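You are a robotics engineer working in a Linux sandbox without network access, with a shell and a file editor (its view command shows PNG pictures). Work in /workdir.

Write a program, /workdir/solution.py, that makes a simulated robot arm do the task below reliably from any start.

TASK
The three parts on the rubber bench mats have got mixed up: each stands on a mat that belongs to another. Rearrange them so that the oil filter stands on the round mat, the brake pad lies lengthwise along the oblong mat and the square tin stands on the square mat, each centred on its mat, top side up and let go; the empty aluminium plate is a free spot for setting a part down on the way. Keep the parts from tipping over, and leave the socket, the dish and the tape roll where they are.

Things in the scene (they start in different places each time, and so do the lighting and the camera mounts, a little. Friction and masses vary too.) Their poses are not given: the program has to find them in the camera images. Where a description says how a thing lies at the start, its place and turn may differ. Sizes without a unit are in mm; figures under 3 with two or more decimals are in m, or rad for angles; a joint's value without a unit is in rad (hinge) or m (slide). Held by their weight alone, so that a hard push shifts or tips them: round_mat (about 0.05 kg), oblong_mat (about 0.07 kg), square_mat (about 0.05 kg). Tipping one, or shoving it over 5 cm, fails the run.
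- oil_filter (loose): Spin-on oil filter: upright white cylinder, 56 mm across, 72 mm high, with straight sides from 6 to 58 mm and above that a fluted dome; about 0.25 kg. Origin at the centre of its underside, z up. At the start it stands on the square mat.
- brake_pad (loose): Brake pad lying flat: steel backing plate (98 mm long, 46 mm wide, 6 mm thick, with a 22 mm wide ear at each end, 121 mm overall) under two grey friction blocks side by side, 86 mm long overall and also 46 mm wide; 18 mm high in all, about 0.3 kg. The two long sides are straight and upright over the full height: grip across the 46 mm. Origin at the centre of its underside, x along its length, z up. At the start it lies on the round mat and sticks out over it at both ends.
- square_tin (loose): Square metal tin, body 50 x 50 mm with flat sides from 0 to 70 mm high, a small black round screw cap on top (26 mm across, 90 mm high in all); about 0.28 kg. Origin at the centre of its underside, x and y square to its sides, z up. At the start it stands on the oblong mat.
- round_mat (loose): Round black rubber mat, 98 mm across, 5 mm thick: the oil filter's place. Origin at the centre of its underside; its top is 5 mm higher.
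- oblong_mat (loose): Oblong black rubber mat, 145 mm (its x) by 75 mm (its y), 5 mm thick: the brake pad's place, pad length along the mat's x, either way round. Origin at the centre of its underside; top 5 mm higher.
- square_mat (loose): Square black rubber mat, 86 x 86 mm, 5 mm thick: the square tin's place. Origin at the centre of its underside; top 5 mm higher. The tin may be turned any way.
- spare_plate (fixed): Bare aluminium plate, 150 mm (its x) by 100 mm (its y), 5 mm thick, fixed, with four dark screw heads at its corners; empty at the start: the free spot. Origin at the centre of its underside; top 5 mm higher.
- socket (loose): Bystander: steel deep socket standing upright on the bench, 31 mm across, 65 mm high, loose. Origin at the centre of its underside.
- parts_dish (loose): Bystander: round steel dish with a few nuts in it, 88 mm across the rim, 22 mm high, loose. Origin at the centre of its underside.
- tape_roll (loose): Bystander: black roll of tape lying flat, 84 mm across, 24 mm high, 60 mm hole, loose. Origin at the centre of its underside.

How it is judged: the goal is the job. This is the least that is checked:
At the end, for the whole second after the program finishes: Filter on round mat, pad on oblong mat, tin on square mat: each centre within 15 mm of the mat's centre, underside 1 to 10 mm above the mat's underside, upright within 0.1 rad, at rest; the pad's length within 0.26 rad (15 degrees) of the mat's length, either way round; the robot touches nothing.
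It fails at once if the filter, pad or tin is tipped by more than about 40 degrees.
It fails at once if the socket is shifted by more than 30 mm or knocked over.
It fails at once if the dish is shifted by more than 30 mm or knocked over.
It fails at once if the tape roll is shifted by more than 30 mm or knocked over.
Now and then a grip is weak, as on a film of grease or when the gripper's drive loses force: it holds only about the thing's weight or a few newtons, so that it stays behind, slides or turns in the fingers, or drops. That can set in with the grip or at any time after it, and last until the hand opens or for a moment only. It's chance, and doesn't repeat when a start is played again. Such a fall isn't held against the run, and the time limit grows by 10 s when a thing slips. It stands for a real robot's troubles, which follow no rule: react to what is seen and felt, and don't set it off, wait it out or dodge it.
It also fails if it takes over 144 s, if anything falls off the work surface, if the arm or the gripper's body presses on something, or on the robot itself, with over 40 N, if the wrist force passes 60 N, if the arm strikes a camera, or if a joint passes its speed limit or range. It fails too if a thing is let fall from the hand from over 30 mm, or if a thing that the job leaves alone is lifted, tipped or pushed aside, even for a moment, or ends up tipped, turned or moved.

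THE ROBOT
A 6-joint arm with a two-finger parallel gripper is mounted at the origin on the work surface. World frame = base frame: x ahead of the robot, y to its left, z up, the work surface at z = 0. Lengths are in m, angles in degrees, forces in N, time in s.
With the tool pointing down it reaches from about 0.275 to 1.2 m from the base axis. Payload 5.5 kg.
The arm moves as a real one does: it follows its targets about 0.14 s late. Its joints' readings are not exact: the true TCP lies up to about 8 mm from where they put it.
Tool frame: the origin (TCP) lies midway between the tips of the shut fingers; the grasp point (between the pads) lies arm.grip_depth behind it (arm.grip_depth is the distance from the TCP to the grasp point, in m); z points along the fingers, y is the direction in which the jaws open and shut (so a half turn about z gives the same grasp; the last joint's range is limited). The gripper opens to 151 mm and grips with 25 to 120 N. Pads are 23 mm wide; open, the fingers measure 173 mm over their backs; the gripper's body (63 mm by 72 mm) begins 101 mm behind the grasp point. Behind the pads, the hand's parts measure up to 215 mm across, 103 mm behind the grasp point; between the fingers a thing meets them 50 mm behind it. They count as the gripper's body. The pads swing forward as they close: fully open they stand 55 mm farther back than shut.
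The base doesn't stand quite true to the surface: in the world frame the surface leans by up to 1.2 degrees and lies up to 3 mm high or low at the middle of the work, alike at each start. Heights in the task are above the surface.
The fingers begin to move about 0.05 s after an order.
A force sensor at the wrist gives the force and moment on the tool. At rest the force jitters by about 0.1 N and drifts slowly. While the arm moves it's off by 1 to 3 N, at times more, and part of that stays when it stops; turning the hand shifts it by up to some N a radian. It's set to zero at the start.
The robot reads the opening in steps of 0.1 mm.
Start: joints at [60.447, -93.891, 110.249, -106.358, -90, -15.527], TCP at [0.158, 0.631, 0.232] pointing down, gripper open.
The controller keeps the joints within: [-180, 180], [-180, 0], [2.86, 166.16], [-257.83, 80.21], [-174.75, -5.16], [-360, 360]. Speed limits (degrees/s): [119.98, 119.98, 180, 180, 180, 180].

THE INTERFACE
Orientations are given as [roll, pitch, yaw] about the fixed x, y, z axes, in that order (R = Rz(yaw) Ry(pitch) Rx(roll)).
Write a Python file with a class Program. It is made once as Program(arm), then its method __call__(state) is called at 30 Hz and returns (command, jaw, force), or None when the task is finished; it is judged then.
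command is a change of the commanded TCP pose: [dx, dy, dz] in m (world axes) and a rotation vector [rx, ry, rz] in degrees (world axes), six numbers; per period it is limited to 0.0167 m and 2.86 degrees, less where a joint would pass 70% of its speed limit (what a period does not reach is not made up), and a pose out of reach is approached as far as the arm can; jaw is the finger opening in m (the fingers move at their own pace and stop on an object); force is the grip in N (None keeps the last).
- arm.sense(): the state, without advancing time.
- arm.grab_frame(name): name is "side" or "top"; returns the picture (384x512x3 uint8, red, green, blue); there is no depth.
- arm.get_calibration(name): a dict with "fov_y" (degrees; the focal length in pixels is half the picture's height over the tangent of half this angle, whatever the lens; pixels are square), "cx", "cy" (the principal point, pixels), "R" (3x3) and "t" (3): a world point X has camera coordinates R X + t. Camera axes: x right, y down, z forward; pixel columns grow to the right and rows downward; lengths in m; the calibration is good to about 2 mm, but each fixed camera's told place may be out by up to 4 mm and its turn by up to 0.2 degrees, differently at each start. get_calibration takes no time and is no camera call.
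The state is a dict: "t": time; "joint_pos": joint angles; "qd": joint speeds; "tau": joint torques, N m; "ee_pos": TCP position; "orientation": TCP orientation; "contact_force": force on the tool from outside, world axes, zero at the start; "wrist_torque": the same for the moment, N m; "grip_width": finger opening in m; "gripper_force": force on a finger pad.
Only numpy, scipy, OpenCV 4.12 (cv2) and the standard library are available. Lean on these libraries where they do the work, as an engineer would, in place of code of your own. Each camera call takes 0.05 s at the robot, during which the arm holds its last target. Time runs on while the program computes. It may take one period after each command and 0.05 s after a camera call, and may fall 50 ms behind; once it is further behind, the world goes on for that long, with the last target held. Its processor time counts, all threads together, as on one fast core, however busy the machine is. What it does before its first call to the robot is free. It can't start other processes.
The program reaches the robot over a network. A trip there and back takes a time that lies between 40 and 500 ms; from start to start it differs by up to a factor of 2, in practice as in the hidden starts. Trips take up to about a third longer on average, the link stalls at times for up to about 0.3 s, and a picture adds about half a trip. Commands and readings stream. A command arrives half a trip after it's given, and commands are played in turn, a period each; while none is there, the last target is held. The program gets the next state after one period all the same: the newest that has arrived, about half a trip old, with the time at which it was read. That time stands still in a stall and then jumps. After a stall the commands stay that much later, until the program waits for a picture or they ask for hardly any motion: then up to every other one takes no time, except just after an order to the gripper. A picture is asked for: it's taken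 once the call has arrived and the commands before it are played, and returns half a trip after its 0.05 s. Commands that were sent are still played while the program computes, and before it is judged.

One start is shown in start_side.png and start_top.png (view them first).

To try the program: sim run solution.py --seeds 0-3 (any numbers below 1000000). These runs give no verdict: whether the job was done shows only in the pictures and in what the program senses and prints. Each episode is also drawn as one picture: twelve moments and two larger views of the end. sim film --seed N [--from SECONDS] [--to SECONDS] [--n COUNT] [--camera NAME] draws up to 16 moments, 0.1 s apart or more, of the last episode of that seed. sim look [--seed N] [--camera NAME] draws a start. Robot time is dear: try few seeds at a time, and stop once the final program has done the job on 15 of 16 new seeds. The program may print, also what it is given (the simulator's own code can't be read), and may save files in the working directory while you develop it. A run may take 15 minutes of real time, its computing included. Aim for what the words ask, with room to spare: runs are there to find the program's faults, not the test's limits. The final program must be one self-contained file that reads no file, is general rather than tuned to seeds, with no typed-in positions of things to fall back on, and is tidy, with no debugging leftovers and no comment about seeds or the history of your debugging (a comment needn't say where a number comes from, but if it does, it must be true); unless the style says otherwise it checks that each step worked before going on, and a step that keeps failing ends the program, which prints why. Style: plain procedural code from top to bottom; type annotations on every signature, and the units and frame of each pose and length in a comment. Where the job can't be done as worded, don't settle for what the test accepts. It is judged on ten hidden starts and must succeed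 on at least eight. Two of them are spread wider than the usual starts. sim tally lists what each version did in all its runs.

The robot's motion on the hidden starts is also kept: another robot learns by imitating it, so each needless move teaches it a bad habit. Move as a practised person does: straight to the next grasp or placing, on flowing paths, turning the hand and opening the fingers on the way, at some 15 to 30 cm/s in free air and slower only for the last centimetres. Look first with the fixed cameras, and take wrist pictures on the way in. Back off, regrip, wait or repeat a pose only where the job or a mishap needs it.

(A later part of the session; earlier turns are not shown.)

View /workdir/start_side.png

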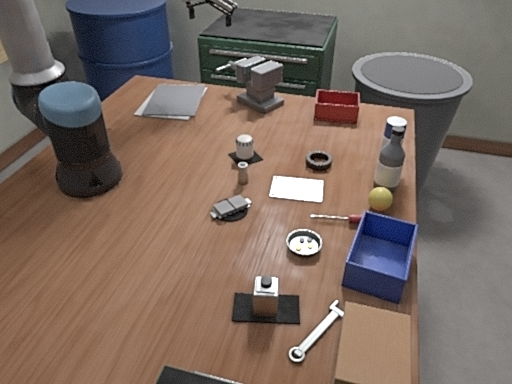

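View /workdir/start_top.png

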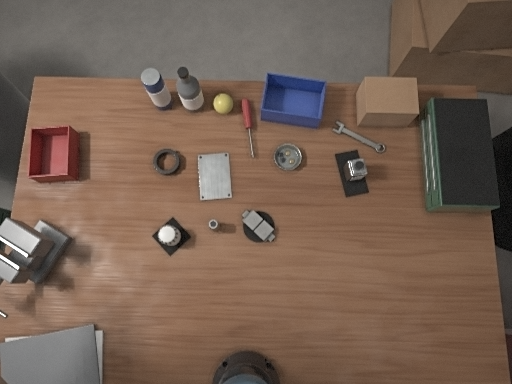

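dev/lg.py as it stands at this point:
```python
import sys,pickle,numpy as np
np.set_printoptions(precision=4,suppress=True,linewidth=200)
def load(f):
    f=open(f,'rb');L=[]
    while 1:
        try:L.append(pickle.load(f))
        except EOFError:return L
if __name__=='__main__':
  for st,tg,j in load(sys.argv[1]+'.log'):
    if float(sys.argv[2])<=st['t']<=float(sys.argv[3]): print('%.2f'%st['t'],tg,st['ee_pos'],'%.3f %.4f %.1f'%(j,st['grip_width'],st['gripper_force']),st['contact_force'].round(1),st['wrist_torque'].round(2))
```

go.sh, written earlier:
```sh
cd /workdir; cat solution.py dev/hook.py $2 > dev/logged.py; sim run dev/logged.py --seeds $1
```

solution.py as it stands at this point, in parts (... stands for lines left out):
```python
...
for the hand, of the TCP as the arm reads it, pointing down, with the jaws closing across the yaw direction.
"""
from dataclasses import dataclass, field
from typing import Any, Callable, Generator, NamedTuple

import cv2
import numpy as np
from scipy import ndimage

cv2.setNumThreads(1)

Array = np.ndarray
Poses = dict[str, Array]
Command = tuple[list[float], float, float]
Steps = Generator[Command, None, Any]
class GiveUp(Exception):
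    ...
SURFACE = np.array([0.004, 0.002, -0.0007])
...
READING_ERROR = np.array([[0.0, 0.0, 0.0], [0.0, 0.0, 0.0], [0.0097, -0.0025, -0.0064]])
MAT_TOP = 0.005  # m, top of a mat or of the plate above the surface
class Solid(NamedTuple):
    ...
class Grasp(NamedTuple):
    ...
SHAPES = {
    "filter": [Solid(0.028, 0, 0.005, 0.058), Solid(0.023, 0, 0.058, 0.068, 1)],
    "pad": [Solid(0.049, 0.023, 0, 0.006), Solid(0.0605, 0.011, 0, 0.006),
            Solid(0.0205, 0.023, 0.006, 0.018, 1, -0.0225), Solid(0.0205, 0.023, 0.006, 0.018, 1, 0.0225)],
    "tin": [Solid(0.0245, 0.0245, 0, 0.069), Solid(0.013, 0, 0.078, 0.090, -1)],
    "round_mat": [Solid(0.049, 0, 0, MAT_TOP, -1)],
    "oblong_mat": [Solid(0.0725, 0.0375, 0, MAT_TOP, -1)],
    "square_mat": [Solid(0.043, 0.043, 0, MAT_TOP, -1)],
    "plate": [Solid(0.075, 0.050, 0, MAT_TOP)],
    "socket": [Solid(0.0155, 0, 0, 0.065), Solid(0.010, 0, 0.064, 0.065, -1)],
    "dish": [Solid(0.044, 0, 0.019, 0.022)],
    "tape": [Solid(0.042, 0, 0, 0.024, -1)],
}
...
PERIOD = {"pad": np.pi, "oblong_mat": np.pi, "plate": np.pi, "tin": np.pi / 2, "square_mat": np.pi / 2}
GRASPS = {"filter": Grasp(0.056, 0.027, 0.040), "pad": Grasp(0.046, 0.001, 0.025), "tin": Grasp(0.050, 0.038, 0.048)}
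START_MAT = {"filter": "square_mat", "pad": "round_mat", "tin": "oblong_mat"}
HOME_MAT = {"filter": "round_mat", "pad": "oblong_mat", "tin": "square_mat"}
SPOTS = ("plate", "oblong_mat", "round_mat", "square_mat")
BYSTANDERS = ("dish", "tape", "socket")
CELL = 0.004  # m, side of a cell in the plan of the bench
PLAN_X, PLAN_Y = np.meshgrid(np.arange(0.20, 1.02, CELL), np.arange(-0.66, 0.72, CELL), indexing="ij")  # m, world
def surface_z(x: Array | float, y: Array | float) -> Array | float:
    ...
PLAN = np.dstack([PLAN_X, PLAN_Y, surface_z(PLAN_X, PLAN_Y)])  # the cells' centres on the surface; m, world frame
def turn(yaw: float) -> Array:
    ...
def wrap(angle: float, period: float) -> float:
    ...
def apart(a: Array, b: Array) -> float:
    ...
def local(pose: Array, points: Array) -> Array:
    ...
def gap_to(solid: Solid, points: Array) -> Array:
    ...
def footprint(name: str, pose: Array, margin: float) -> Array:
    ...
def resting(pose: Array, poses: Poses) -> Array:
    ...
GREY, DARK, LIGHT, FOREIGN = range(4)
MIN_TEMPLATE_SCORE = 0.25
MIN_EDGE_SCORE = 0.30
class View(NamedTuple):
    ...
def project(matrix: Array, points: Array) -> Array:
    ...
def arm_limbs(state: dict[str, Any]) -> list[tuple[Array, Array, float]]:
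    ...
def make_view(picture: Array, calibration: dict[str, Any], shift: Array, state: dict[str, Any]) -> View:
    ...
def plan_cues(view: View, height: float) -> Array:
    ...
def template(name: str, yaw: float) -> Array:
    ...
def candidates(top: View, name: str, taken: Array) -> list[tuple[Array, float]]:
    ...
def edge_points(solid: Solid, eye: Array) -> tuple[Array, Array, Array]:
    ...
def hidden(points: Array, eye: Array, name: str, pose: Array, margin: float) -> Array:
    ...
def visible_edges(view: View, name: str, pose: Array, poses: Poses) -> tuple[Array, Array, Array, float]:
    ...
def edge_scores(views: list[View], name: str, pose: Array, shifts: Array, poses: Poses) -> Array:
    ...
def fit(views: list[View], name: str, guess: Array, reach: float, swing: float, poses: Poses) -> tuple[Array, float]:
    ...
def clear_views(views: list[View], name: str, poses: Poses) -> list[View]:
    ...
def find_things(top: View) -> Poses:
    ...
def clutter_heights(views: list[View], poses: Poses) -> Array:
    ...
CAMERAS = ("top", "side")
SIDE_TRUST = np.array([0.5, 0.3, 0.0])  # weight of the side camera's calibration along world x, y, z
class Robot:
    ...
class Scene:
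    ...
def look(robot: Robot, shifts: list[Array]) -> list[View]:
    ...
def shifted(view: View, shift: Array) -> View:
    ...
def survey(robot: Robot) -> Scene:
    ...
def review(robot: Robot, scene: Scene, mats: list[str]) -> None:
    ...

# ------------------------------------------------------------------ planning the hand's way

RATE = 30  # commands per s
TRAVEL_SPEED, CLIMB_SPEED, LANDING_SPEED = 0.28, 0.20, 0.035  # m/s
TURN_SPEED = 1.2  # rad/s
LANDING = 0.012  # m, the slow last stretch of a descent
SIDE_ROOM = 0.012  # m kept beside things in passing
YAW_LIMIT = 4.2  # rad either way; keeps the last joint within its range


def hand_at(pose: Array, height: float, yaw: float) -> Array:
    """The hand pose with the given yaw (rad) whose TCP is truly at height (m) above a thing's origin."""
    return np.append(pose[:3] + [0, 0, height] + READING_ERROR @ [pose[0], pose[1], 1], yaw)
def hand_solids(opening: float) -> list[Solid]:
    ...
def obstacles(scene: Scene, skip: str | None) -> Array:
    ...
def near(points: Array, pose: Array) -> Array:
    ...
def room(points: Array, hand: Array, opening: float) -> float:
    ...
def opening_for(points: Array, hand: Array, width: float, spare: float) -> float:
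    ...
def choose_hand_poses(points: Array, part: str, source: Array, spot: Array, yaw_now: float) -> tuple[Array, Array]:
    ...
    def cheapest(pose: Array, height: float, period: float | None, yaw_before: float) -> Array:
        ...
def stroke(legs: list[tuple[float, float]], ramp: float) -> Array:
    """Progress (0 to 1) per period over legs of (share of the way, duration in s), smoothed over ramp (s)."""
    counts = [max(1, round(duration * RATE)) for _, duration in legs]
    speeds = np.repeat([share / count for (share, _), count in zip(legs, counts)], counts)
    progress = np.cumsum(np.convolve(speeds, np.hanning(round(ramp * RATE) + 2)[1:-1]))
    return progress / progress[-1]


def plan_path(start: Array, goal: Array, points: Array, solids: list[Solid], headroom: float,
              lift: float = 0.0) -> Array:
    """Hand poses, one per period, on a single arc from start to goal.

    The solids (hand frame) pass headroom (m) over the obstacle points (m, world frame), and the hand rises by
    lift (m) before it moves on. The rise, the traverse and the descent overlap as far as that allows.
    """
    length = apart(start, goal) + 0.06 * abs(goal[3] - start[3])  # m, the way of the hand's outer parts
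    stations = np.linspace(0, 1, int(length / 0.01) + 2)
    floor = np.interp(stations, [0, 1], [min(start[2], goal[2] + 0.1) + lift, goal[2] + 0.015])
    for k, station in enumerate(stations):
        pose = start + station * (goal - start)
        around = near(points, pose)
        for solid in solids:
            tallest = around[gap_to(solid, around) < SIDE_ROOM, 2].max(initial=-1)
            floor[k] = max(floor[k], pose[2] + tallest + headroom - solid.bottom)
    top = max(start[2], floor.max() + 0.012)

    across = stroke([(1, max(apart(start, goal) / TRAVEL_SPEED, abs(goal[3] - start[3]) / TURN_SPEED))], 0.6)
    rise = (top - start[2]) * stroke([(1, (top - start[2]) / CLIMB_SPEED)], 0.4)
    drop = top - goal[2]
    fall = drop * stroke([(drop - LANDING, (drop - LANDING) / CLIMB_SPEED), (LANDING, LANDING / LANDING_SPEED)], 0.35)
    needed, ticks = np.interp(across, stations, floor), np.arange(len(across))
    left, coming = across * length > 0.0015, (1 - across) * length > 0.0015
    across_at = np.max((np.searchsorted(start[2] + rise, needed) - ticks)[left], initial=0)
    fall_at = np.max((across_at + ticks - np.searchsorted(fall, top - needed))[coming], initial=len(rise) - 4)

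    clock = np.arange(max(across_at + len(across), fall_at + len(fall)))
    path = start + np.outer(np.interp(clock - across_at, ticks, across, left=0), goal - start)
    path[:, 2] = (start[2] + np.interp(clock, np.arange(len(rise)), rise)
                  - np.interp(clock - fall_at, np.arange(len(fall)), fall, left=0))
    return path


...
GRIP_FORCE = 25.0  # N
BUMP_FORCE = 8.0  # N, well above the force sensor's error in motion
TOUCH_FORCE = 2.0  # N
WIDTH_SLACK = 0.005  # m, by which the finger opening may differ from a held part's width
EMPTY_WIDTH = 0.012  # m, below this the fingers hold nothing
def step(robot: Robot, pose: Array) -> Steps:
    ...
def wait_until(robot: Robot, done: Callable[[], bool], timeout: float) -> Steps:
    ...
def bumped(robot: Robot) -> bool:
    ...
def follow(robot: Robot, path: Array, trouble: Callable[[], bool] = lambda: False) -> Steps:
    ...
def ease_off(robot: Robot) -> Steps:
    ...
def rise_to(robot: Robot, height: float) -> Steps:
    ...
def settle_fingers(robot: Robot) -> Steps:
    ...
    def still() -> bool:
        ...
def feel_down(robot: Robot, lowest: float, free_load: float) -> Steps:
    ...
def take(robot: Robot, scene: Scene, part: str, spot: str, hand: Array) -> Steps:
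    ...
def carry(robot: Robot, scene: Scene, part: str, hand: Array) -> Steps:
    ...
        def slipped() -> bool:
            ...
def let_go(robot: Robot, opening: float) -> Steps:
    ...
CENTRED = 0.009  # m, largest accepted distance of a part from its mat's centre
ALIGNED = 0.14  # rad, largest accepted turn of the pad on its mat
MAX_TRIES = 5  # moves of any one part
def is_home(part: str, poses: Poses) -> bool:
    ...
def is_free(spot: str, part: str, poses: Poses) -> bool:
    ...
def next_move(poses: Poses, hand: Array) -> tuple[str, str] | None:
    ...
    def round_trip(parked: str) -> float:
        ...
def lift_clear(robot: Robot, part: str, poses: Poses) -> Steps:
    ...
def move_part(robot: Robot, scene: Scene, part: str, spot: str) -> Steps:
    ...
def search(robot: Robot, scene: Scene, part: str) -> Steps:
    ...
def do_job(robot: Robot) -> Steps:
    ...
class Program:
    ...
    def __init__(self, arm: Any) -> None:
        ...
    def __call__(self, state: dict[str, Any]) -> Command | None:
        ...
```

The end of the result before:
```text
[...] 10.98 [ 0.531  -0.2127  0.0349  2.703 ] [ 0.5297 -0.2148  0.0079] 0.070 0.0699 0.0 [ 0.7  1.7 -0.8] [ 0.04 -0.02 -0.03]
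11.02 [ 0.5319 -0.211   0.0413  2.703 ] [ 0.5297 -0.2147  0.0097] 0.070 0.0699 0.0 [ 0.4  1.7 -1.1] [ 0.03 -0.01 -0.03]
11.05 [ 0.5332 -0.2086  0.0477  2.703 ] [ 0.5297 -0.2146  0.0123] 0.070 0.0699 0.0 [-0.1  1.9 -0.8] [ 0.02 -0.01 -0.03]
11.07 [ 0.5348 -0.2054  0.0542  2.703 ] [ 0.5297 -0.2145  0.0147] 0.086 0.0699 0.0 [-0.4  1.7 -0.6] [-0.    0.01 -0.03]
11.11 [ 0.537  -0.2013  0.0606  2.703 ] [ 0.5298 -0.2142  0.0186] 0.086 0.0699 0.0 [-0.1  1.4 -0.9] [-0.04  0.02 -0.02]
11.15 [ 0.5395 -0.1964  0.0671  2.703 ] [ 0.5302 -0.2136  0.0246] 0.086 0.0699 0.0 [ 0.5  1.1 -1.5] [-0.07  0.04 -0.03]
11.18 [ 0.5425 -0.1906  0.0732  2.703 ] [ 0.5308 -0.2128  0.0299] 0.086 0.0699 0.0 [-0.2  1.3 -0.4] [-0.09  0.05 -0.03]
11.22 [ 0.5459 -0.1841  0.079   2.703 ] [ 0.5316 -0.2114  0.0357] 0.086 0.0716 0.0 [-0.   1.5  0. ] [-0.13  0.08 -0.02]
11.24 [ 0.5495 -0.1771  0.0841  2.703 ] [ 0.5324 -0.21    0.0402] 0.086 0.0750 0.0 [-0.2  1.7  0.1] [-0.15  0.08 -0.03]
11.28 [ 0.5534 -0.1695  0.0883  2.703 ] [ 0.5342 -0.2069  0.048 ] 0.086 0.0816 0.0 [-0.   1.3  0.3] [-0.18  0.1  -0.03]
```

```bash
cd /workdir; python3 - <<'E'
import sys; sys.path.insert(0,'dev')
from lg import *
from scipy import signal,optimize
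L=load('data/run_1799224306319454201.pkl.log')
T=np.array([l[1][:3] for l in L]);E=np.array([l[0]['ee_pos'] for l in L])
sl=slice(5,250)
for order in(1,2,3):
  def f(p):
    y=T-T[0]
    for _ in range(order): y=signal.lfilter([p[0]],[1,p[0]-1],y,axis=0)
    k=np.arange(len(y)); y=np.stack([np.interp(k-p[1],k,y[:,i]) for i in range(3)],1)+T[0]
    return (y-E)[sl].ravel()
  r=optimize.least_squares(f,[.4,2.3]);print(order,r.x,r.fun.std())
E
python3 - <<'E'
s=open('/workdir/solution.py').read()
s=s.replace("from scipy import ndimage","from scipy import ndimage, signal")
s=s.replace('''def plan_path(start''','''def lagged(progress: Array) -> Array:
    """How the arm follows a stroke, apart from a delay that all axes share."""
    return signal.lfilter([FOLLOW ** 2], np.poly([1 - FOLLOW] * 2), np.pad(progress, (0, 12), "edge"))


def plan_path(start''')
s=s.replace("SIDE_ROOM =","FOLLOW = 0.4  # share of the error that each of the arm's two lag stages takes up per period\nSIDE_ROOM =")
old=s[s.index("    needed, ticks ="):s.index("    clock = ")]
s=s.replace(old,'''    made = lagged(across)
    needed, ticks = np.interp(made, stations, floor), np.arange(len(made))
    gone, coming = made * length > 0.002, (1 - made) * length > 0.002
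    across_at = np.max((np.searchsorted(start[2] + lagged(rise), needed) - ticks)[gone], initial=0)
    fall_at = np.max((across_at + ticks - np.searchsorted(lagged(fall), top - needed))[coming], initial=len(rise) - 4)

''')
s=s.replace("np.interp(clock - across_at, ticks, across, left=0)","np.interp(clock - across_at, np.arange(len(across)), across, left=0)")
open('/workdir/solution.py','w').write(s)
E
cat > dev/press.py <<'E'
_fd=feel_down
def feel_down(robot,lowest,free):
    r=yield from _fd(robot,lowest,free)
    z=robot.target[2]; F=[]
    while robot.target[2]>z-.0025 and robot.loads[-1]<42:
        yield from step(robot,robot.target-[0,0,.00006,0]); F.append(round(robot.loads[-1]-free))
    print('press',F[::3],robot.state['gripper_force'])
    return r
E
sh dev/go.sh 2-3 dev/press.py
```

```text
1 [0.3571 5.2584] 0.00047505596362088214
2 [0.4633 4.736 ] 0.00047063958192128396
3 [0.5339 4.4306] 0.00047031790681358504
seed 2: ran (30.55 s, 0.97 s of it while the program computed)
  peaks (forces smoothed over 0.04 s; joint_speed as a share of its limit): {'wrist_N': 55.37, 'joint_speed': 0.4}
  printed:
    /workdir/data/run_1799224370436957001.pkl
    take 5.15 tin plate [0.4617 0.0466 0.0422 1.8912] True 0.0493 [-4.  -1.   5.9]
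    press [9, 16, 19, 22, 25, 27, 29, 31, 34, 37, 39, 41, 44] 30.932493209838867
    carry 8.84 [0.4783 0.277  0.0423 1.8912] True dz -0.4 0.0493
      review 11.55 cpu 0.07 {'tin': ([11.3, 4.4, -4.6], ('TS', 0.51)), 'oblong_mat': ([0.7, -2.0, 0.0], ('S', 0.73))} 
    take 12.05 pad oblong_mat [0.6319 0.1434 0.0075 0.6236] True 0.0449 [-4.1  2.9  8.8]
    press [16, 35, 39] 30.902565456926823
    carry 14.92 [ 0.4627  0.0423  0.0052 -0.7054] True dz -0.0 0.0449
      review 17.19 cpu 0.07 {'pad': ([4.0, -1.0, -0.9], ('TS', 0.63)), 'round_mat': ([0.0, -1.3, 0.0], ('TS', 0.72))} 
    take 17.79 filter round_mat [ 0.4421 -0.1709  0.031  -0.7054] True 0.0547 [-2.5  5.5 11.3]
    press [17, 29, 35, 39, 43] 30.470393952088457
    carry 21.29 [ 0.6285  0.1423  0.0334 -0.7054] True dz -0.0 0.0547
      review 23.75 cpu 0.05 {'filter': ([3.3, 2.7, 0.0], ('TS', 0.66)), 'square_mat': ([0.0, 0.0, -0.9], ('TS', 0.72))} 
    take 24.14 tin square_mat [ 0.4896  0.2814  0.0425 -1.3304] True 0.0493 [-1.   0.1  3.4]
    press [14, 32, 40, 45] 32.0048126578331
    carry 27.77 [ 0.4457 -0.1703  0.0421 -1.3304] True dz 0.2 0.0493
      review 28.88 cpu 0.03 {'tin': ([4.0, -2.0, 3.7], ('S', 0.5))} 
    done; seen off centre by: filter 4 mm, pad 4 mm, tin 4 mm
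seed 3: ran (29.77 s, 1.0 s of it while the program computed)
  peaks (forces smoothed over 0.04 s; joint_speed as a share of its limit): {'wrist_N': 57.17, 'joint_speed': 0.34}
  printed:
    /workdir/data/run_1799224370411067472.pkl
    take 5.14 tin plate [0.4584 0.0033 0.0422 1.3322] True 0.0493 [-2.9  0.6  4.1]
    press [9, 15, 18, 21, 23, 25, 28, 30, 33, 35, 38, 41, 44] 31.048764288425446
    carry 8.98 [0.4421 0.2359 0.0418 1.3322] True dz -0.5 0.0493
      review 11.38 cpu 0.07 {'tin': ([12.6, 0.7, 5.7], ('TS', 0.48)), 'oblong_mat': ([1.6, -0.4, 0.9], ('S', 0.7))} 
    take 11.83 pad oblong_mat [0.6017 0.2049 0.007  0.4168] True 0.0449 [-3.6  1.3  7.6]
    press [20, 36, 44] 30.784661108627915
    carry 14.50 [ 0.4584  0.0017  0.0052 -0.5286] True dz 0.1 0.0449
      review 16.62 cpu 0.06 {'pad': ([2.0, -7.3, -0.9], ('T', 0.68)), 'round_mat': ([0.4, -1.0, 0.0], ('TS', 0.69))} 
    take 17.21 filter round_mat [ 0.48   -0.1455  0.0315 -0.5286] True 0.0552 [-2.4  4.8 12.5]
    press [16, 29, 35, 39, 43] 30.523570706805003
    carry 20.57 [ 0.6031  0.2049  0.0331 -0.5286] True dz 0.1 0.0551
      review 22.88 cpu 0.05 {'filter': ([1.3, -1.7, 0.0], ('TS', 0.66)), 'square_mat': ([-0.3, 1.0, 0.9], ('TS', 0.68))} 
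    take 23.29 tin square_mat [ 0.4547  0.2366  0.042  -0.1386] True 0.0507 [-0.6 -0.5  5. ]
    press [13, 29, 32, 31, 34, 35, 37, 39, 43, 44] 24.748577735991653
    carry 27.08 [ 0.4781 -0.1458  0.0425 -0.1386] True dz -0.1 0.0505
      review 28.19 cpu 0.04 {'tin': ([-5.2, -5.3, -2.9], ('S', 0.54))} 
    done; seen off centre by: filter 2 mm, pad 8 mm, tin 7 mm
seed 2 drawn, picture: /workdir/pics/film_32_2.png
seed 3 drawn, picture: /workdir/pics/film_32_3.png
2 run
```

```bash
cd /workdir; sed -i 's/^FOLLOW = 0.4 /FOLLOW = 0.45 /' solution.py; mkdir -p data/old; mv data/run_1799224370* data/old; sh dev/go.sh 4-13 | grep -v "drawn"| cut -c1-190
```

```text
seed 4: ran (32.08 s, 0.92 s of it while the program computed)
  peaks (forces smoothed over 0.04 s; joint_speed as a share of its limit): {'wrist_N': 29.7, 'joint_speed': 0.41}
  printed:
    /workdir/data/run_1799224423183908709.pkl
    take 3.88 pad plate [0.4388 0.3326 0.0047 2.4412] True 0.045 [-2.9 -1.1 10.7]
    carry 6.72 [0.7096 0.1119 0.0086 2.618 ] True dz 0.5 0.0449
      review 9.58 cpu 0.07 {'pad': ([-4.4, -4.4, -1.1], ('TS', 0.38)), 'round_mat': ([0.4, 0.0, 0.0], ('T', 0.71))} 
    take 9.97 filter round_mat [ 0.6456 -0.2671  0.0339  2.618 ] True 0.0548 [0.7 3.  8.7]
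    carry 13.72 [0.44   0.335  0.0308 2.618 ] True dz 0.4 0.0547
      review 16.61 cpu 0.05 {'filter': ([3.6, -4.0, 0.0], ('T', 0.76)), 'square_mat': ([-0.3, 1.3, 0.0], ('TS', 0.69))} 
    take 16.98 tin square_mat [0.5779 0.0289 0.0438 2.668 ] True 0.0493 [2.  0.9 5.5]
    carry 19.49 [ 0.6503 -0.2687  0.0449  2.668 ] True dz 0.9 0.0493
      review 22.38 cpu 0.05 {'tin': ([-6.7, -6.3, 0.0], ('TS', 0.54)), 'oblong_mat': ([0.0, -1.0, 0.9], ('S', 0.72))} 
    take 22.77 pad oblong_mat [0.7052 0.1075 0.0085 2.598 ] True 0.0448 [1.4 0.1 3.5]
    carry 24.71 [0.5802 0.0309 0.0068 2.633 ] True dz 0.3 0.0448
      review 27.38 cpu 0.04 {'pad': ([-3.9, -4.6, -1.1], ('T', 0.64)), 'square_mat': ([0.0, 0.7, 0.0], ('S', 0.69))} 
    take 27.76 tin square_mat [ 0.6436 -0.275   0.0449  2.668 ] True 0.0493 [1.5 0.8 4.4]
    carry 29.43 [ 0.6503 -0.268   0.0449  2.668 ] True dz 0.5 0.0493
      review 30.52 cpu 0.04 {'tin': ([-2.4, -8.4, 0.0], ('TS', 0.55))} 
    done; seen off centre by: filter 5 mm, pad 6 mm, tin 9 mm
seed 5: ran (32.77 s, 1.01 s of it while the program computed)
  peaks (forces smoothed over 0.04 s; joint_speed as a share of its limit): {'wrist_N': 56.68, 'joint_speed': 0.46}
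  printed:
    /workdir/data/run_1799224423080561115.pkl
    take 4.38 filter plate [0.522  0.3912 0.0319 1.326 ] True 0.0551 [-3.4 -0.8  7.1]
    carry 7.55 [ 0.449  -0.0813  0.0311  1.326 ] True dz 0.6 0.0549
      review 10.25 cpu 0.04 {'filter': ([-1.0, -5.3, 0.0], ('S', 0.6)), 'square_mat': ([0.0, 0.0, 0.0], ('T', 0.68))} 
    take 10.70 tin square_mat [0.6114 0.1523 0.0442 1.7362] True 0.0494 [-2.1 -0.6  4.2]
    carry 13.13 [0.5238 0.3907 0.0429 1.7362] True dz 0.2 0.0493
      review 17.03 cpu 0.05 {'tin': ([3.3, 3.3, -1.1], ('T', 0.61)), 'oblong_mat': ([-0.3, 0.0, 0.9], ('T', 0.72))} 
    take 17.49 pad oblong_mat [ 0.6168 -0.2588  0.0075  0.7504] True 0.045 [-2.2  2.1  6.8]
    carry 20.36 [ 0.6117  0.1495  0.0072 -0.7204] True dz 0.3 0.0449
      review 22.89 cpu 0.07 {'pad': ([7.0, -7.0, 0.0], ('TS', 0.54)), 'round_mat': ([0.0, -0.4, 0.0], ('TS', 0.75))} 
    take 23.37 filter round_mat [ 0.448  -0.0866  0.0311 -0.7204] True 0.0549 [ 1.3 -1.1  1.1]
    carry 25.40 [ 0.6157 -0.2555  0.0335 -0.7204] True dz 4.5 0.0545
      review 28.30 cpu 0.06 {'filter': ([-1.6, -6.0, 0.0], ('TS', 0.68)), 'oblong_mat': ([0.4, 0.4, 0.0], ('S', 0.74))} 
    take 28.73 pad oblong_mat [ 0.6187  0.1425  0.0073 -0.7204] True 0.045 [-1.3  0.4  7.4]
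    carry 30.19 [ 0.6121  0.1499  0.0072 -0.7204] True dz 0.5 0.0449
      review 31.12 cpu 0.05 {'pad': ([0.3, 2.0, 0.9], ('S', 0.47))} 
    done; seen off centre by: filter 6 mm, pad 2 mm, tin 5 mm
seed 6: ran (28.27 s, 0.88 s of it while the program computed)
  peaks (forces smoothed over 0.04 s; joint_speed as a share of its limit): {'wrist_N': 26.31, 'joint_speed': 0.3}
  printed:
    /workdir/data/run_1799224423150679515.pkl
    take 5.39 tin plate [0.6325 0.0379 0.0445 1.224 ] True 0.0493 [-2.3  0.6  3.3]
    carry 8.09 [0.4322 0.2671 0.0417 1.224 ] True dz 0.1 0.0493
      review 10.82 cpu 0.06 {'tin': ([7.0, 2.4, -2.9], ('TS', 0.46)), 'oblong_mat': ([0.0, -0.4, 0.9], ('TS', 0.71))} 
    take 11.30 pad oblong_mat [ 0.4336 -0.0251  0.0048 -0.08  ] True 0.0449 [-2.9  1.3  9.5]
    carry 13.67 [ 0.6363  0.0354  0.0076 -0.2518] True dz 0.3 0.0449
      review 16.07 cpu 0.06 {'pad': ([-0.4, -4.4, 0.0], ('TS', 0.6)), 'round_mat': ([0.3, -0.4, 0.0], ('T', 0.69))} 
    take 16.66 filter round_mat [ 0.5642 -0.1927  0.0327 -0.2518] True 0.0549 [-1.7  0.7  7.9]
    carry 19.06 [ 0.4369 -0.0251  0.0309 -0.2518] True dz 0.3 0.0549
      review 21.82 cpu 0.05 {'filter': ([0.3, -3.3, 0.0], ('TS', 0.67)), 'square_mat': ([-0.7, -0.7, -2.0], ('TS', 0.69))} 
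    take 22.30 tin square_mat [ 0.4392  0.2695  0.0418 -0.3968] True 0.0493 [-0.1 -1.7  4.5]
    carry 25.50 [ 0.5629 -0.1951  0.0437 -0.3968] True dz 0.6 0.0493
      review 26.60 cpu 0.04 {'tin': ([-4.9, -5.7, 0.0], ('S', 0.48))} 
    done; seen off centre by: filter 3 mm, pad 4 mm, tin 8 mm
seed 7: ran (26.1 s, 0.95 s of it while the program computed)
  peaks (forces smoothed over 0.04 s; joint_speed as a share of its limit): {'wrist_N': 26.99, 'joint_speed': 0.42}
  printed:
    /workdir/data/run_1799224423152347236.pkl
    take 4.49 filter plate [0.4926 0.2554 0.0315 1.326 ] True 0.0547 [-3.  -0.   6.6]
    carry 7.49 [ 0.4469 -0.151   0.0311  1.326 ] True dz 0.6 0.0547
      review 10.26 cpu 0.04 {'filter': ([-1.7, 1.3, 0.0], ('S', 0.67)), 'square_mat': ([0.0, -0.7, 1.1], ('TS', 0.68))} 
    take 10.62 tin square_mat [0.6249 0.0764 0.0444 0.5436] True 0.0493 [-1.1  2.3  4.4]
    carry 13.17 [0.4905 0.249  0.0425 0.5436] True dz 0.2 0.0493
      review 15.80 cpu 0.07 {'tin': ([4.0, -3.7, 1.1], ('TS', 0.54)), 'oblong_mat': ([-0.3, -0.4, 0.0], ('TS', 0.7))} 
    take 16.24 pad oblong_mat [ 0.4429 -0.0159  0.005  -0.4118] True 0.045 [-4.5  2.5 12.2]
    carry 18.48 [0.6265 0.0736 0.0074 0.5236] True dz 0.6 0.0448
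      review 21.01 cpu 0.07 {'pad': ([-1.7, -7.3, 0.0], ('TS', 0.59)), 'round_mat': ([0.0, 0.0, 0.0], None)} 
    take 21.45 filter round_mat [ 0.4452 -0.1497  0.0311  0.5236] True 0.0545 [-0.2 -0.6  3.7]
    carry 23.45 [ 0.4432 -0.0126  0.031   0.5236] True dz 0.2 0.0545
      review 24.52 cpu 0.03 {'filter': ([1.3, 0.3, 0.0], ('S', 0.68))} 
    done; seen off centre by: filter 1 mm, pad 7 mm, tin 5 mm
seed 8: ran (35.38 s, 0.93 s of it while the program computed)
  peaks (forces smoothed over 0.04 s; joint_speed as a share of its limit): {'wrist_N': 23.22, 'joint_speed': 0.56}
  printed:
    /workdir/data/run_1799224448073354581.pkl
    take 5.32 tin plate [0.6452 0.1268 0.0447 1.279 ] True 0.0494 [-3.6  1.1  6.3]
    carry 7.98 [0.4212 0.2326 0.0416 1.279 ] True dz 0.2 0.0494
      review 10.92 cpu 0.07 {'tin': ([7.7, 2.3, 2.0], ('TS', 0.48)), 'oblong_mat': ([-0.3, -0.4, 0.9], ('TS', 0.71))} 
    take 11.54 pad oblong_mat [ 0.4032 -0.1284  0.0045  2.653 ] True 0.045 [-0.3  6.8 13. ]
    carry 14.24 [0.6472 0.1283 0.0077 2.9398] True dz 0.5 0.0448
      review 17.60 cpu 0.07 {'pad': ([-2.0, -7.9, -0.9], ('TS', 0.56)), 'round_mat': ([-1.0, -0.3, 0.0], ('T', 0.72))} 
    take 18.13 filter round_mat [ 0.5385 -0.3826  0.0325  2.9398] True 0.0552 [1.  4.9 8.7]
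    carry 20.77 [ 0.4026 -0.1262  0.0305  2.9398] True dz 0.5 0.0551
      review 23.83 cpu 0.05 {'filter': ([0.0, -7.7, 0.0], ('TS', 0.66)), 'square_mat': ([0.4, 0.0, -0.9], ('TS', 0.67))} 
    take 24.23 tin square_mat [0.4289 0.2349 0.0417 2.8848] True 0.0493 [1.9 0.6 3.9]
    carry 27.80 [ 0.5385 -0.3833  0.0435  2.8848] True dz 2.7 0.0493
      review 28.90 cpu 0.04 {'tin': ([-6.9, -7.3, 0.9], ('TS', 0.52))} 
    take 30.97 tin square_mat [ 0.5316 -0.3906  0.0434  2.8998] True 0.0493 [2.4 2.4 5.1]
    carry 32.70 [ 0.5385 -0.3833  0.0435  2.8998] True dz 0.3 0.0493
      review 33.80 cpu 0.04 {'tin': ([-1.3, -8.7, 0.0], ('TS', 0.53))} 
    done; seen off centre by: filter 8 mm, pad 8 mm, tin 9 mm
seed 9: ran (26.4 s, 0.88 s of it while the program computed)
  peaks (forces smoothed over 0.04 s; joint_speed as a share of its limit): {'wrist_N': 32.71, 'joint_speed': 0.3}
  printed:
    /workdir/data/run_1799224449904063610.pkl
    take 3.83 pad plate [0.4355 0.3631 0.0047 1.6858] True 0.0449 [-1.4 -0.1  4. ]
    carry 6.53 [0.5112 0.0181 0.0059 0.6386] True dz 0.5 0.0449
      review 8.72 cpu 0.07 {'pad': ([5.3, -3.3, -0.9], ('TS', 0.31)), 'round_mat': ([-0.3, 2.3, 0.0], ('TS', 0.65))} 
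    take 9.20 filter round_mat [ 0.4625 -0.1659  0.0313  0.6386] True 0.0551 [-3.6  2.6  8.2]
    carry 12.68 [0.4349 0.3558 0.0307 0.6386] True dz 0.2 0.0551
      review 15.21 cpu 0.05 {'filter': ([5.7, 1.1, 0.0], ('TS', 0.6)), 'square_mat': ([-0.3, 0.0, 0.9], ('TS', 0.7))} 
    take 15.65 tin square_mat [0.6076 0.2234 0.0441 0.1404] True 0.0493 [-0.9  0.5  3.9]
    carry 18.68 [ 0.4636 -0.1709  0.0424  0.1404] True dz 0.6 0.0493
      review 20.86 cpu 0.07 {'tin': ([-2.7, -4.0, 0.9], ('S', 0.51)), 'oblong_mat': ([0.4, -0.7, 0.0], ('TS', 0.67))} 
    take 21.52 pad oblong_mat [0.5165 0.0148 0.006  0.6236] True 0.0448 [-0.6 -0.5  3.1]
    carry 23.80 [0.6072 0.222  0.0071 0.6704] True dz 0.2 0.0448
      review 24.75 cpu 0.05 {'pad': ([3.3, -2.3, 0.0], ('S', 0.37))} 
    done; seen off centre by: filter 6 mm, pad 4 mm, tin 5 mm
seed 10: ran (35.16 s, 0.88 s of it while the program computed)
  peaks (forces smoothed over 0.04 s; joint_speed as a share of its limit): {'wrist_N': 28.76, 'joint_speed': 0.51}
  printed:
    /workdir/data/run_1799224454894054579.pkl
    take 3.85 filter plate [0.4197 0.3909 0.0305 1.326 ] True 0.0547 [-5.9  0.6  9.4]
    carry 8.22 [ 0.5032 -0.3507  0.032   1.326 ] True dz 0.8 0.0547
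      review 11.15 cpu 0.03 {'filter': ([-2.7, -8.9, 0.0], ('TS', 0.56)), 'square_mat': ([0.3, 0.0, -0.9], ('T', 0.67))} 
    take 11.53 tin square_mat [ 0.5453 -0.0174  0.0434  0.8036] True 0.0493 [-2.7  2.9  5.9]
    carry 14.68 [0.4236 0.3846 0.0415 0.8036] True dz 0.2 0.0493
      review 17.33 cpu 0.05 {'tin': ([6.3, 0.4, -4.6], ('TS', 0.39)), 'oblong_mat': ([0.3, 0.0, 0.9], ('S', 0.65))} 
    take 17.79 pad oblong_mat [0.5813 0.1696 0.0068 2.0294] True 0.045 [-5.6 -2.   9.5]
    carry 20.43 [ 0.5486 -0.0181  0.0064  0.5586] True dz 0.6 0.0449
      review 23.17 cpu 0.07 {'pad': ([5.0, -0.6, 0.9], ('TS', 0.47)), 'round_mat': ([-0.4, -0.7, 0.0], ('TS', 0.68))} 
    take 23.62 filter round_mat [ 0.5005 -0.3596  0.0319  0.5586] True 0.0545 [0.  0.3 2.8]
    carry 27.23 [0.5799 0.1649 0.0328 0.5586] True dz -0.2 0.0545
      review 28.28 cpu 0.03 {'filter': ([6.7, 6.6, 0.0], ('S', 0.58))} 
    take 30.66 filter round_mat [0.5866 0.1715 0.0328 0.5586] True 0.0547 [-1.8 -3.8  9. ]
    carry 32.38 [0.5799 0.1649 0.0328 0.5586] True dz 0.7 0.0545
      review 33.46 cpu 0.02 {'filter': ([-1.6, 3.0, 0.0], ('S', 0.57))} 
    done; seen off centre by: filter 3 mm, pad 5 mm, tin 6 mm
seed 11: ran (29.17 s, 0.81 s of it while the program computed)
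  peaks (forces smoothed over 0.04 s; joint_speed as a share of its limit): {'wrist_N': 33.53, 'joint_speed': 0.33}
  printed:
    /workdir/data/run_1799224464144453096.pkl
    take 4.02 tin plate [0.4234 0.3478 0.0415 2.048 ] True 0.0493 [-1.1 -0.8  4.8]
    carry 8.23 [ 0.4924 -0.3714  0.0428  2.048 ] True dz 0.8 0.0493
      review 10.63 cpu 0.06 {'tin': ([-5.6, -4.4, -3.2], ('TS', 0.41)), 'oblong_mat': ([-0.3, -0.1, 0.0], ('TS', 0.71))} 
    take 11.09 pad oblong_mat [ 0.4214 -0.1688  0.0047  2.653 ] True 0.045 [-1.3  4.8 11.5]
    carry 14.50 [0.4248 0.3441 0.0045 2.553 ] True dz 0.3 0.0448
      review 17.26 cpu 0.03 {'pad': ([1.0, -2.3, -1.1], ('T', 0.67)), 'round_mat': ([-0.4, -1.3, 0.0], ('S', 0.66))} 
    take 17.81 filter round_mat [0.5692 0.0393 0.0327 2.553 ] True 0.0552 [-2.1  3.1 10.9]
    carry 20.27 [ 0.4214 -0.1694  0.0307  2.553 ] True dz 0.9 0.0549
      review 22.81 cpu 0.04 {'filter': ([-2.9, -4.9, 0.0], ('T', 0.78)), 'square_mat': ([0.0, 0.0, 0.9], ('TS', 0.69))} 
    take 23.27 tin square_mat [ 0.4868 -0.3758  0.0428  1.993 ] True 0.0493 [-0.2 -0.5  4.2]
    carry 26.38 [0.5684 0.0369 0.0437 1.993 ] True dz 0.0 0.0493
      review 27.51 cpu 0.03 {'tin': ([-1.3, 0.6, -6.9], ('S', 0.43))} 
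    done; seen off centre by: filter 6 mm, pad 3 mm, tin 1 mm
seed 12: ran (34.86 s, 0.83 s of it while the program computed)
  peaks (forces smoothed over 0.04 s; joint_speed as a share of its limit): {'wrist_N': 24.39, 'joint_speed': 0.53}
  printed:
    /workdir/data/run_1799224479538004226.pkl
    take 4.27 tin plate [0.4578 0.3157 0.042  0.5672] True 0.0493 [-4.7  3.5  7.9]
    carry 6.53 [0.4831 0.1564 0.0425 0.5672] True dz 0.4 0.0493
      review 8.70 cpu 0.03 {'tin': ([0.0, 0.0, 0.0], None), 'oblong_mat': ([0.0, 0.7, 0.0], ('T', 0.71))} 
    take 9.10 pad oblong_mat [0.5649 0.0223 0.0066 0.8004] True 0.0449 [-5.7  3.3 10.1]
    carry 11.79 [ 0.4571  0.3137  0.005  -0.6236] True dz 0.4 0.0448
      review 15.53 cpu 0.09 {'pad': ([5.0, -4.0, -1.1], ('TS', 0.59)), 'tin': ([1.4, -6.8, 0.9], ('TS', 0.52)), 'round_mat': ([1.3, 0.0, 0.0], ('TS', 0.7))} 
    take 16.02 filter round_mat [ 0.4951 -0.3087  0.0319 -0.6236] True 0.0551 [ 0.5  8.4 13.1]
    carry 16.86 [ 0.5607  0.0211  0.0326 -0.6236] False dz 56.8 0.0
    the filter slipped out of the fingers
      review 17.46 cpu 0.02 {'filter': ([-4.3, -0.7, 0.0], ('S', 0.64))} 
    take 19.58 filter round_mat [ 0.4908 -0.3094  0.0318 -0.6236] True 0.0547 [1.  5.7 8.6]
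    carry 20.48 [ 0.5607  0.0211  0.0326 -0.6236] False dz 56.9 0.0
    the filter slipped out of the fingers
      review 21.08 cpu 0.02 {'filter': ([-1.6, -2.8, 0.0], ('S', 0.64))} 
    take 23.21 filter round_mat [ 0.4892 -0.3122  0.0318 -0.6236] True 0.0547 [0.9 5.6 9. ]
    carry 26.01 [ 0.5607  0.0211  0.0326 -0.6236] True dz 0.2 0.0545
      review 28.31 cpu 0.04 {'filter': ([2.0, -4.3, 0.0], ('TS', 0.73)), 'square_mat': ([0.3, 0.0, -0.9], ('TS', 0.66))} 
    take 28.68 tin square_mat [ 0.4845  0.1496  0.0425 -0.9886] True 0.0493 [-0.4  0.2  5.4]
    carry 31.98 [ 0.4978 -0.3063  0.0429 -0.9886] True dz 0.8 0.0493
      review 33.12 cpu 0.03 {'tin': ([-4.9, 1.2, -2.0], ('S', 0.57))} 
    done; seen off centre by: filter 5 mm, pad 6 mm, tin 5 mm
seed 13: ran (26.77 s, 0.88 s of it while the program computed)
  peaks (forces smoothed over 0.04 s; joint_speed as a share of its limit): {'wrist_N': 32.77, 'joint_speed': 0.44}
  printed:
    /workdir/data/run_1799224486289987785.pkl
    take 4.03 pad plate [0.4139 0.2809 0.0044 1.0672] True 0.045 [-5.8  1.  10.9]
    carry 7.49 [ 0.517  -0.2711  0.0061 -0.3268] True dz 0.9 0.0448
      review 9.56 cpu 0.06 {'pad': ([-3.3, -3.0, -0.9], ('TS', 0.32)), 'round_mat': ([-1.0, 0.7, 0.0], ('T', 0.69))} 
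    take 10.01 filter round_mat [ 0.52   -0.1115  0.0321 -0.3268] True 0.0547 [0.2 3.9 7.9]
    carry 13.01 [ 0.4093  0.2795  0.0304 -0.3268] True dz 0.4 0.0547
      review 15.51 cpu 0.04 {'filter': ([1.0, -0.9, 0.0], ('T', 0.74)), 'square_mat': ([-1.0, 0.7, 0.0], ('TS', 0.71))} 
    take 16.05 tin square_mat [0.4905 0.0883 0.0426 0.2704] True 0.0493 [0.5 2.9 4.5]
    carry 18.49 [ 0.5182 -0.1146  0.0431  0.2704] True dz 0.4 0.0493
      review 20.65 cpu 0.05 {'tin': ([-2.0, -4.0, -0.9], ('T', 0.65)), 'oblong_mat': ([-0.3, -0.4, 0.9], ('TS', 0.7))} 
    take 21.05 pad oblong_mat [ 0.5137 -0.2741  0.0061 -0.3418] True 0.0448 [0.9 1.  4.3]
    carry 24.20 [ 0.4921  0.0851  0.0056 -0.7854] True dz 0.3 0.0448
      review 25.12 cpu 0.04 {'pad': ([4.0, 0.7, -2.0], ('S', 0.47))} 
    done; seen off centre by: filter 1 mm, pad 4 mm, tin 4 mm
10 run
```

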